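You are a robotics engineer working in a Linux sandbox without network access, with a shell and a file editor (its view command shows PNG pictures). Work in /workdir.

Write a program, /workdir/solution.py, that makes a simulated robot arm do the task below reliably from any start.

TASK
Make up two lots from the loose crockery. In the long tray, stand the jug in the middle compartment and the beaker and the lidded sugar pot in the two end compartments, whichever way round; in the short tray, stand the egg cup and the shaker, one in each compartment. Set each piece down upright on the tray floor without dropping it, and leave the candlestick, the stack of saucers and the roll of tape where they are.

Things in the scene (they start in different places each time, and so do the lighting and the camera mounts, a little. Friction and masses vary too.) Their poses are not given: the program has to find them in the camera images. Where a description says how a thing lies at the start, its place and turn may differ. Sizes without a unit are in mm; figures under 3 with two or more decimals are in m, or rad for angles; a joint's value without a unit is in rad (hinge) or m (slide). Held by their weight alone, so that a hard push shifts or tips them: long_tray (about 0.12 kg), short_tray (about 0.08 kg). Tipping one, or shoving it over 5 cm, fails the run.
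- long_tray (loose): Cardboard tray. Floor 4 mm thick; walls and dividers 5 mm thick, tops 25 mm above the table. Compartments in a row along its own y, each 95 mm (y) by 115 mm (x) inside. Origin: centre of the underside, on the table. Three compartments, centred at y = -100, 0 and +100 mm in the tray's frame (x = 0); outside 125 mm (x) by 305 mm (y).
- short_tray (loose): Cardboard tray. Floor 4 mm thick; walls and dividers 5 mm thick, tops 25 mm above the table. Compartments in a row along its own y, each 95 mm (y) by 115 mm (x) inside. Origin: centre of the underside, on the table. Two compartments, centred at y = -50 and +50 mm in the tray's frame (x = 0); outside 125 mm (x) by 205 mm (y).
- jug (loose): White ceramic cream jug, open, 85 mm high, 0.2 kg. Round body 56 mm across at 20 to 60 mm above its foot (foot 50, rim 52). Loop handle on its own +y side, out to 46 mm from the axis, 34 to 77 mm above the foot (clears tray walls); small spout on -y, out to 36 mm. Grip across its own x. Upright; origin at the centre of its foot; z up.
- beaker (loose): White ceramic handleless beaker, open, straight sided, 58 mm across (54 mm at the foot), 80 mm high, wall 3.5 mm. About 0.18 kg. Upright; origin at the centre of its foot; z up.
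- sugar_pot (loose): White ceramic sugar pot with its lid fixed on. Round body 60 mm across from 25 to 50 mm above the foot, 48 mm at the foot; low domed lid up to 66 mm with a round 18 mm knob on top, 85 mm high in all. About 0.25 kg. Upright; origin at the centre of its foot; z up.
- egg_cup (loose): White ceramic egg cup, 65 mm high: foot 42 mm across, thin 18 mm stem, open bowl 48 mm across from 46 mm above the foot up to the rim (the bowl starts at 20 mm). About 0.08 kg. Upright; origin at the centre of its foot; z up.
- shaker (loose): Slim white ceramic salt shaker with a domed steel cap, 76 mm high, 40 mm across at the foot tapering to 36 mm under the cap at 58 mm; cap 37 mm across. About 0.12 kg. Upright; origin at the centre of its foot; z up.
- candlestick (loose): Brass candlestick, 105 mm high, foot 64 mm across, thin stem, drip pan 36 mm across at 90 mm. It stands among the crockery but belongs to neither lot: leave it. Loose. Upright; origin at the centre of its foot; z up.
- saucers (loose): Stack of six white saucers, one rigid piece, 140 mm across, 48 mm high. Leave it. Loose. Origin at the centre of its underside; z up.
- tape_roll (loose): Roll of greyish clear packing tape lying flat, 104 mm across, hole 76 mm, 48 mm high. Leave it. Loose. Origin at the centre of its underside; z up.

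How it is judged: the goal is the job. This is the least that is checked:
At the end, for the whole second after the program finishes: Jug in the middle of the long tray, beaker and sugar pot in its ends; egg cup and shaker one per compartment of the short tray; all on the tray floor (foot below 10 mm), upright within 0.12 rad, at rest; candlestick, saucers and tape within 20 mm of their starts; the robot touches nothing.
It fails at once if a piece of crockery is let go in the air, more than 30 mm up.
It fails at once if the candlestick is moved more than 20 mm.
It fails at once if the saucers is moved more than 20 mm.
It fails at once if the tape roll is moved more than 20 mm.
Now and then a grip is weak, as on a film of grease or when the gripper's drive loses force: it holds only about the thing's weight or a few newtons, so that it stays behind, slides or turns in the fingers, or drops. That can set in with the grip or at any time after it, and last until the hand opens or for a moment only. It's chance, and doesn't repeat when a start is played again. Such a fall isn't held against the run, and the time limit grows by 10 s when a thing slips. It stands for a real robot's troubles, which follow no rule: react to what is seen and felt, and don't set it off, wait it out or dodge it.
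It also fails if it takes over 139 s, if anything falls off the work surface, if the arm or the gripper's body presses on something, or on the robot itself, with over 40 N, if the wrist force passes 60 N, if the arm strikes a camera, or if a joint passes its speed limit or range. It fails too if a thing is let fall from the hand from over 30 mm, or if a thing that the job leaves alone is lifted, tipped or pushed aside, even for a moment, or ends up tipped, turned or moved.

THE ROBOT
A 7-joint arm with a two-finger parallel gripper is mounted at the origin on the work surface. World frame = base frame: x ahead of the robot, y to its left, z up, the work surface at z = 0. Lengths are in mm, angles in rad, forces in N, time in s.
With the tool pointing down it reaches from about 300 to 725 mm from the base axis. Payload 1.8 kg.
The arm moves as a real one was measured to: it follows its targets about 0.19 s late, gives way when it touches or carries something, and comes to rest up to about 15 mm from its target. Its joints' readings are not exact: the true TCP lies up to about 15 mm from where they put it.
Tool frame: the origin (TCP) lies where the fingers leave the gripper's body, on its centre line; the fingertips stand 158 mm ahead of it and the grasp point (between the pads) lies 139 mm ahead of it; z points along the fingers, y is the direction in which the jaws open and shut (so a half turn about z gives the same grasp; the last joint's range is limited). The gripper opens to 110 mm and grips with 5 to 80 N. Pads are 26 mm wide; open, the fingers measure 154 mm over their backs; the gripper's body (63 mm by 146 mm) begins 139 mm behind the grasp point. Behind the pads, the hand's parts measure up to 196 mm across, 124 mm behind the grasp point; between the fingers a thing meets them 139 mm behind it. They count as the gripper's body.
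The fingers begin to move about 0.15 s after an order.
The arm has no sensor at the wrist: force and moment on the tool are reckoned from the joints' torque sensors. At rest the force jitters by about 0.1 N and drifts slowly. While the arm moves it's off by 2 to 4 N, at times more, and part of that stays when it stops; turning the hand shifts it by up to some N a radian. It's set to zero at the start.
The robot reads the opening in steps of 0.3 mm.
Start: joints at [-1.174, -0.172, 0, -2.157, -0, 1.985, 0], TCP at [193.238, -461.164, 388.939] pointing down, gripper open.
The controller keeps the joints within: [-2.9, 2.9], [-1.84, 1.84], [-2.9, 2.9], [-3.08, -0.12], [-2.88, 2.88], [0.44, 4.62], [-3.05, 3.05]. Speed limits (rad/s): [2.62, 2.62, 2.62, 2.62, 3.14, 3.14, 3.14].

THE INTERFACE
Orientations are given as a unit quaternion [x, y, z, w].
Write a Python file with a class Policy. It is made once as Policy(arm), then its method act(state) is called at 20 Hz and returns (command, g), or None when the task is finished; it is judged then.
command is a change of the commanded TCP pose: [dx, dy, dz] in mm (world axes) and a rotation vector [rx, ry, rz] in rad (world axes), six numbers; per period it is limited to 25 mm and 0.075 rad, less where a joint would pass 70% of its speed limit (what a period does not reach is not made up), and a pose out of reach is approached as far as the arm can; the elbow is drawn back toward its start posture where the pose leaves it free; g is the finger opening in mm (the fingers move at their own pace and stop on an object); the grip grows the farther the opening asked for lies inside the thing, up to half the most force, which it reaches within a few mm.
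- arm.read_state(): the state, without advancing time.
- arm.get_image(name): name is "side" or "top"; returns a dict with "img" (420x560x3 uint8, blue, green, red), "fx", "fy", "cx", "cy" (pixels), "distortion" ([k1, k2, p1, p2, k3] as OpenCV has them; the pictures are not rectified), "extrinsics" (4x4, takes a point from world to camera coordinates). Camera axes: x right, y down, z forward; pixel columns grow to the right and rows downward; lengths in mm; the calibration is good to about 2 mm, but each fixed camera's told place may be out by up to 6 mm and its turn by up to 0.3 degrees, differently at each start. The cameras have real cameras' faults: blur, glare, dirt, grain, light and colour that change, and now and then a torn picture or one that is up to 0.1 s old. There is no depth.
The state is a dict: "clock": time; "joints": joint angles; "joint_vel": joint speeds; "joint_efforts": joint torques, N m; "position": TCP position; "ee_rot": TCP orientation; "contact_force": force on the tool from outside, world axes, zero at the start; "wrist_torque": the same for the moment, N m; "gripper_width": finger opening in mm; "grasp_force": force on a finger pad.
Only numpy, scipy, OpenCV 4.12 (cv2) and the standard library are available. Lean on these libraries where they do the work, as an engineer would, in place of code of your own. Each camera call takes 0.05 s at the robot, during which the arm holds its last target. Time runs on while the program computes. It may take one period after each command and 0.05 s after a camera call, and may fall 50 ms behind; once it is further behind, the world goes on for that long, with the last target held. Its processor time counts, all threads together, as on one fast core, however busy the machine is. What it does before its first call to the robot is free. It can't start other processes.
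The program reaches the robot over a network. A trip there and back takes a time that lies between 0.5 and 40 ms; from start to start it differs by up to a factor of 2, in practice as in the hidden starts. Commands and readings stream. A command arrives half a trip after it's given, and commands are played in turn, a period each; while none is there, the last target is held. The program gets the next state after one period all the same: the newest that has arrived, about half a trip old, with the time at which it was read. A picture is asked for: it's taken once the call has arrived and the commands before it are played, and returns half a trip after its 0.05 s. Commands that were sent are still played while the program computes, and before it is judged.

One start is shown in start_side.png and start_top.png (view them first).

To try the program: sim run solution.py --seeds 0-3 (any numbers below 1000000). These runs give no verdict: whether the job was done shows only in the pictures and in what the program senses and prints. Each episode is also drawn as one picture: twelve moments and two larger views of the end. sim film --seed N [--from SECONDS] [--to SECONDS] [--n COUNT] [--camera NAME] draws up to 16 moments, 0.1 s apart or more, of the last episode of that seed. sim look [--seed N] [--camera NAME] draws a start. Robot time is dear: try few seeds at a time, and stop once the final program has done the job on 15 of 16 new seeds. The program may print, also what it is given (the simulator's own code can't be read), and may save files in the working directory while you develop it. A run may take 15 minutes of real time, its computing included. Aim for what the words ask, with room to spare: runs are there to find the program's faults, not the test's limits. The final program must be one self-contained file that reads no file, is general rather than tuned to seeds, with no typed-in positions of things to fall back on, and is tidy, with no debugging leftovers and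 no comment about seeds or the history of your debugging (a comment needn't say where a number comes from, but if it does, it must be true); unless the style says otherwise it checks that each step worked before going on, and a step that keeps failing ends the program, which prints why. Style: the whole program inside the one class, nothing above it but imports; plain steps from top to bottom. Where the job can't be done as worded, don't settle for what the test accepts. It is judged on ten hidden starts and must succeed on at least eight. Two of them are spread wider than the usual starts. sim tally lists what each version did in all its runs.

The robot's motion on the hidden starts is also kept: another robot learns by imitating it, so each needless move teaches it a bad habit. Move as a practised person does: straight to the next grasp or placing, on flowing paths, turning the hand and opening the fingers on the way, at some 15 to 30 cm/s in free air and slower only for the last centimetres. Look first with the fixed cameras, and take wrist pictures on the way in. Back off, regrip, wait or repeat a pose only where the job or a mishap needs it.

View /workdir/start_side.png

View /workdir/start_top.png

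```bash
cd /workdir; ls -la; sim --help; sim run --help; sim look --help; sim film --help; nproc; python3 -c "import numpy, scipy, cv2; print(numpy.__version__, scipy.__version__, cv2.__version__)"
```

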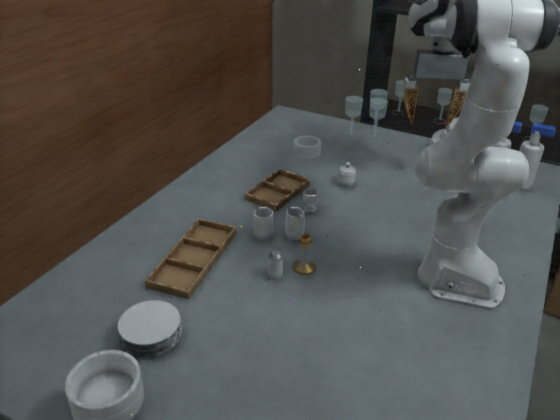

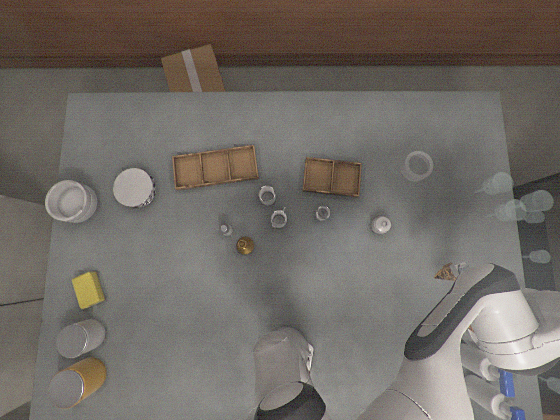

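```text
total 736
drwxr-xr-x  3 agent agent   4096 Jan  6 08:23 .
drwxr-xr-x 23 root  root    4096 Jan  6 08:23 ..
drwxr-xr-x  2 agent agent   4096 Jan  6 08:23 pics
-rw-r--r--  1 agent agent 270459 Jan  1  1970 start_side.png
-rw-r--r--  1 agent agent 465410 Jan  1  1970 start_top.png
usage: sim [-h] {run,look,film,tally} ...

positional arguments:
  {run,look,film,tally}

options:
  -h, --help            show this help message and exit
usage: sim run [-h] [--seeds SEEDS] [--film] program

positional arguments:
  program

options:
  -h, --help     show this help message and exit
  --seeds SEEDS
  --film
usage: sim look [-h] [--seed SEED] [--camera CAMERA]

options:
  -h, --help       show this help message and exit
  --seed SEED
  --camera CAMERA
usage: sim film [-h] [--seed SEED] [--from START] [--to STOP] [--n N]
                [--camera CAMERA]

options:
  -h, --help       show this help message and exit
  --seed SEED
  --from START
  --to STOP
  --n N
  --camera CAMERA
4
2.3.5 1.16.1 4.12.0
```

```bash
cd /workdir; mkdir -p data; cat > cap.py <<'E'
import numpy as np, pickle, time, os
class Policy:
    def __init__(s, arm):
        s.arm=arm
        st=arm.read_state(); print(st)
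        d={'state':st,'side':[],'top':[]}
        for i in range(5):
            for n in ('side','top'):
                d[n].append(arm.get_image(n))
        for n in ('side','top'):
            print({k:v for k,v in d[n][0].items() if k!='img'})
        k=len(os.listdir('data'))
        pickle.dump(d,open('data/c%02d.pkl'%k,'wb'))
    def act(s,state):
        return None
E
sim run cap.py --seeds 0-1; ls data pics; sim tally
```

```bash
cd /workdir; time sim look --seed 2; sim look --seed 3 --camera top; ls -la pics; python3 -c "import matplotlib" ; pip list 2>/dev/null
```

```text
seed 0: ran (1.83 s)
  peaks (forces smoothed over 0.04 s; joint_speed as a share of its limit): {'wrist_N': 0.04, 'joint_speed': 0.0}
  printed:
    {'clock': 0.0, 'joints': array([-1.17400309e+00, -1.70049496e-01,  6.04656933e-06, -2.15623897e+00,
           -2.50491432e-07,  1.98496431e+00,  5.93739543e-06]), 'joint_vel': array([-0.0013084 , -0.00079797, -0.00104161, -0.00031063,  0.00074648,
            0.00211833, -0.00012898]), 'joint_efforts': array([-8.71752818e-03, -2.71748666e+01, -1.77512709e-01,  2.51714978e+01,
            7.46192292e-01,  2.63432804e+00,  5.63505265e-02]), 'position': array([ 193.32540081, -461.36917965,  388.31697529]), 'ee_rot': array([ 8.32605041e-01, -5.53866834e-01, -5.10386853e-04, -3.38763845e-04]), 'contact_force': array([0., 0., 0.]), 'wrist_torque': array([-0.00139752, -0.00090397, -0.0021021 ]), 'grasp_force': 0.0, 'gripper_width': 110.432}
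    {'fx': 535.1266666666667, 'fy': 534.7533333333333, 'cx': 278.65999999999997, 'cy': 213.88666666666666, 'distortion': array([0., 0., 0., 0., 0.]), 'extrinsics': array([[-8.88305966e-01, -4.58987968e-01,  1.55741917e-02,
             4.42546167e+02],
           [-2.65551751e-01,  4.85678566e-01, -8.32825671e-01,
             1.59544350e+02],
           [ 3.74692912e-01, -7.43939766e-01, -5.53316226e-01,
             1.43937070e+03],
           [ 0.00000000e+00,  0.00000000e+00,  0.00000000e+00,
             1.00000000e+00]])}
    {'fx': 320.4075, 'fy': 320.45125, 'cx': 281.24125000000004, 'cy': 205.66750000000002, 'distortion': array([-0.03299,  0.0374 ,  0.00034, -0.00014, -0.01302]), 'extrinsics': array([[-7.28910799e-03, -9.99972000e-01,  1.69341725e-03,
            -2.39831226e+00],
           [-9.81472787e-01,  6.82999715e-03, -1.91479814e-01,
             4.98452947e+02],
           [ 1.91462887e-01, -3.05775999e-03, -9.81495091e-01,
             1.08128165e+03],
           [ 0.00000000e+00,  0.00000000e+00,  0.00000000e+00,
             1.00000000e+00]])}
seed 1: ran (1.83 s)
  peaks (forces smoothed over 0.04 s; joint_speed as a share of its limit): {'wrist_N': 0.04, 'joint_speed': 0.0}
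  printed:
    {'clock': 0.0, 'joints': array([-1.17399934e+00, -1.70046057e-01,  8.13968773e-07, -2.15624270e+00,
            8.09423356e-07,  1.98497424e+00, -1.47885281e-06]), 'joint_vel': array([-0.001122  , -0.00032457,  0.00139037,  0.00079212,  0.00090649,
            0.00115076,  0.00023621]), 'joint_efforts': array([-7.45407182e-03, -2.71654653e+01, -1.72993154e-01,  2.51826890e+01,
            7.54566864e-01,  2.63793881e+00,  5.62033271e-02]), 'position': array([ 193.32525798, -461.37040306,  388.31436189]), 'ee_rot': array([ 8.32606589e-01, -5.53864510e-01, -5.08726216e-04, -3.38776709e-04]), 'contact_force': array([0., 0., 0.]), 'wrist_torque': array([ 0.00207437, -0.00474607,  0.00140417]), 'grasp_force': 0.0, 'gripper_width': 110.432}
    {'fx': 535.1266666666667, 'fy': 534.7533333333333, 'cx': 278.65999999999997, 'cy': 213.88666666666666, 'distortion': array([0., 0., 0., 0., 0.]), 'extrinsics': array([[-8.99871565e-01, -4.35766621e-01, -1.84016074e-02,
             4.51021233e+02],
           [-2.29173433e-01,  5.08304812e-01, -8.30123940e-01,
             1.38345004e+02],
           [ 3.71093930e-01, -7.42787769e-01, -5.57275179e-01,
             1.46010958e+03],
           [ 0.00000000e+00,  0.00000000e+00,  0.00000000e+00,
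             1.00000000e+00]])}
    {'fx': 320.4075, 'fy': 320.45125, 'cx': 281.24125000000004, 'cy': 205.66750000000002, 'distortion': array([-0.03299,  0.0374 ,  0.00034, -0.00014, -0.01302]), 'extrinsics': array([[-4.18088719e-02, -9.99082693e-01, -9.26230482e-03,
             3.00432380e+01],
           [-9.79001171e-01,  4.28162569e-02, -1.99307487e-01,
             4.93505985e+02],
           [ 1.99521239e-01,  7.34986045e-04, -9.79893226e-01,
             1.10128535e+03],
           [ 0.00000000e+00,  0.00000000e+00,  0.00000000e+00,
             1.00000000e+00]])}
2 run
data:
c00.pkl
c01.pkl

pics:
version 1, cap.py: 2 runs, on seeds 0-1; peak wrist force 0 N, highest fall 0 mm, largest shift of a thing to be left alone 0 mm
The program as it stands hasn't run.
```

```text
picture: /workdir/pics/look_1.png
picture: /workdir/pics/look_2.png
total 564
drwxr-xr-x 2 agent agent   4096 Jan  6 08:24 .
drwxr-xr-x 4 agent agent   4096 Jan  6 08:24 ..
-rw-r--r-- 1 agent agent 206567 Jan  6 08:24 look_1.png
-rw-r--r-- 1 agent agent 356739 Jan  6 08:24 look_2.png

real	0m1.993s
user	0m0.032s
sys	0m0.000s
Traceback (most recent call last):
  File "<string>", line 1, in <module>
    import matplotlib
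ModuleNotFoundError: No module named 'matplotlib'
```

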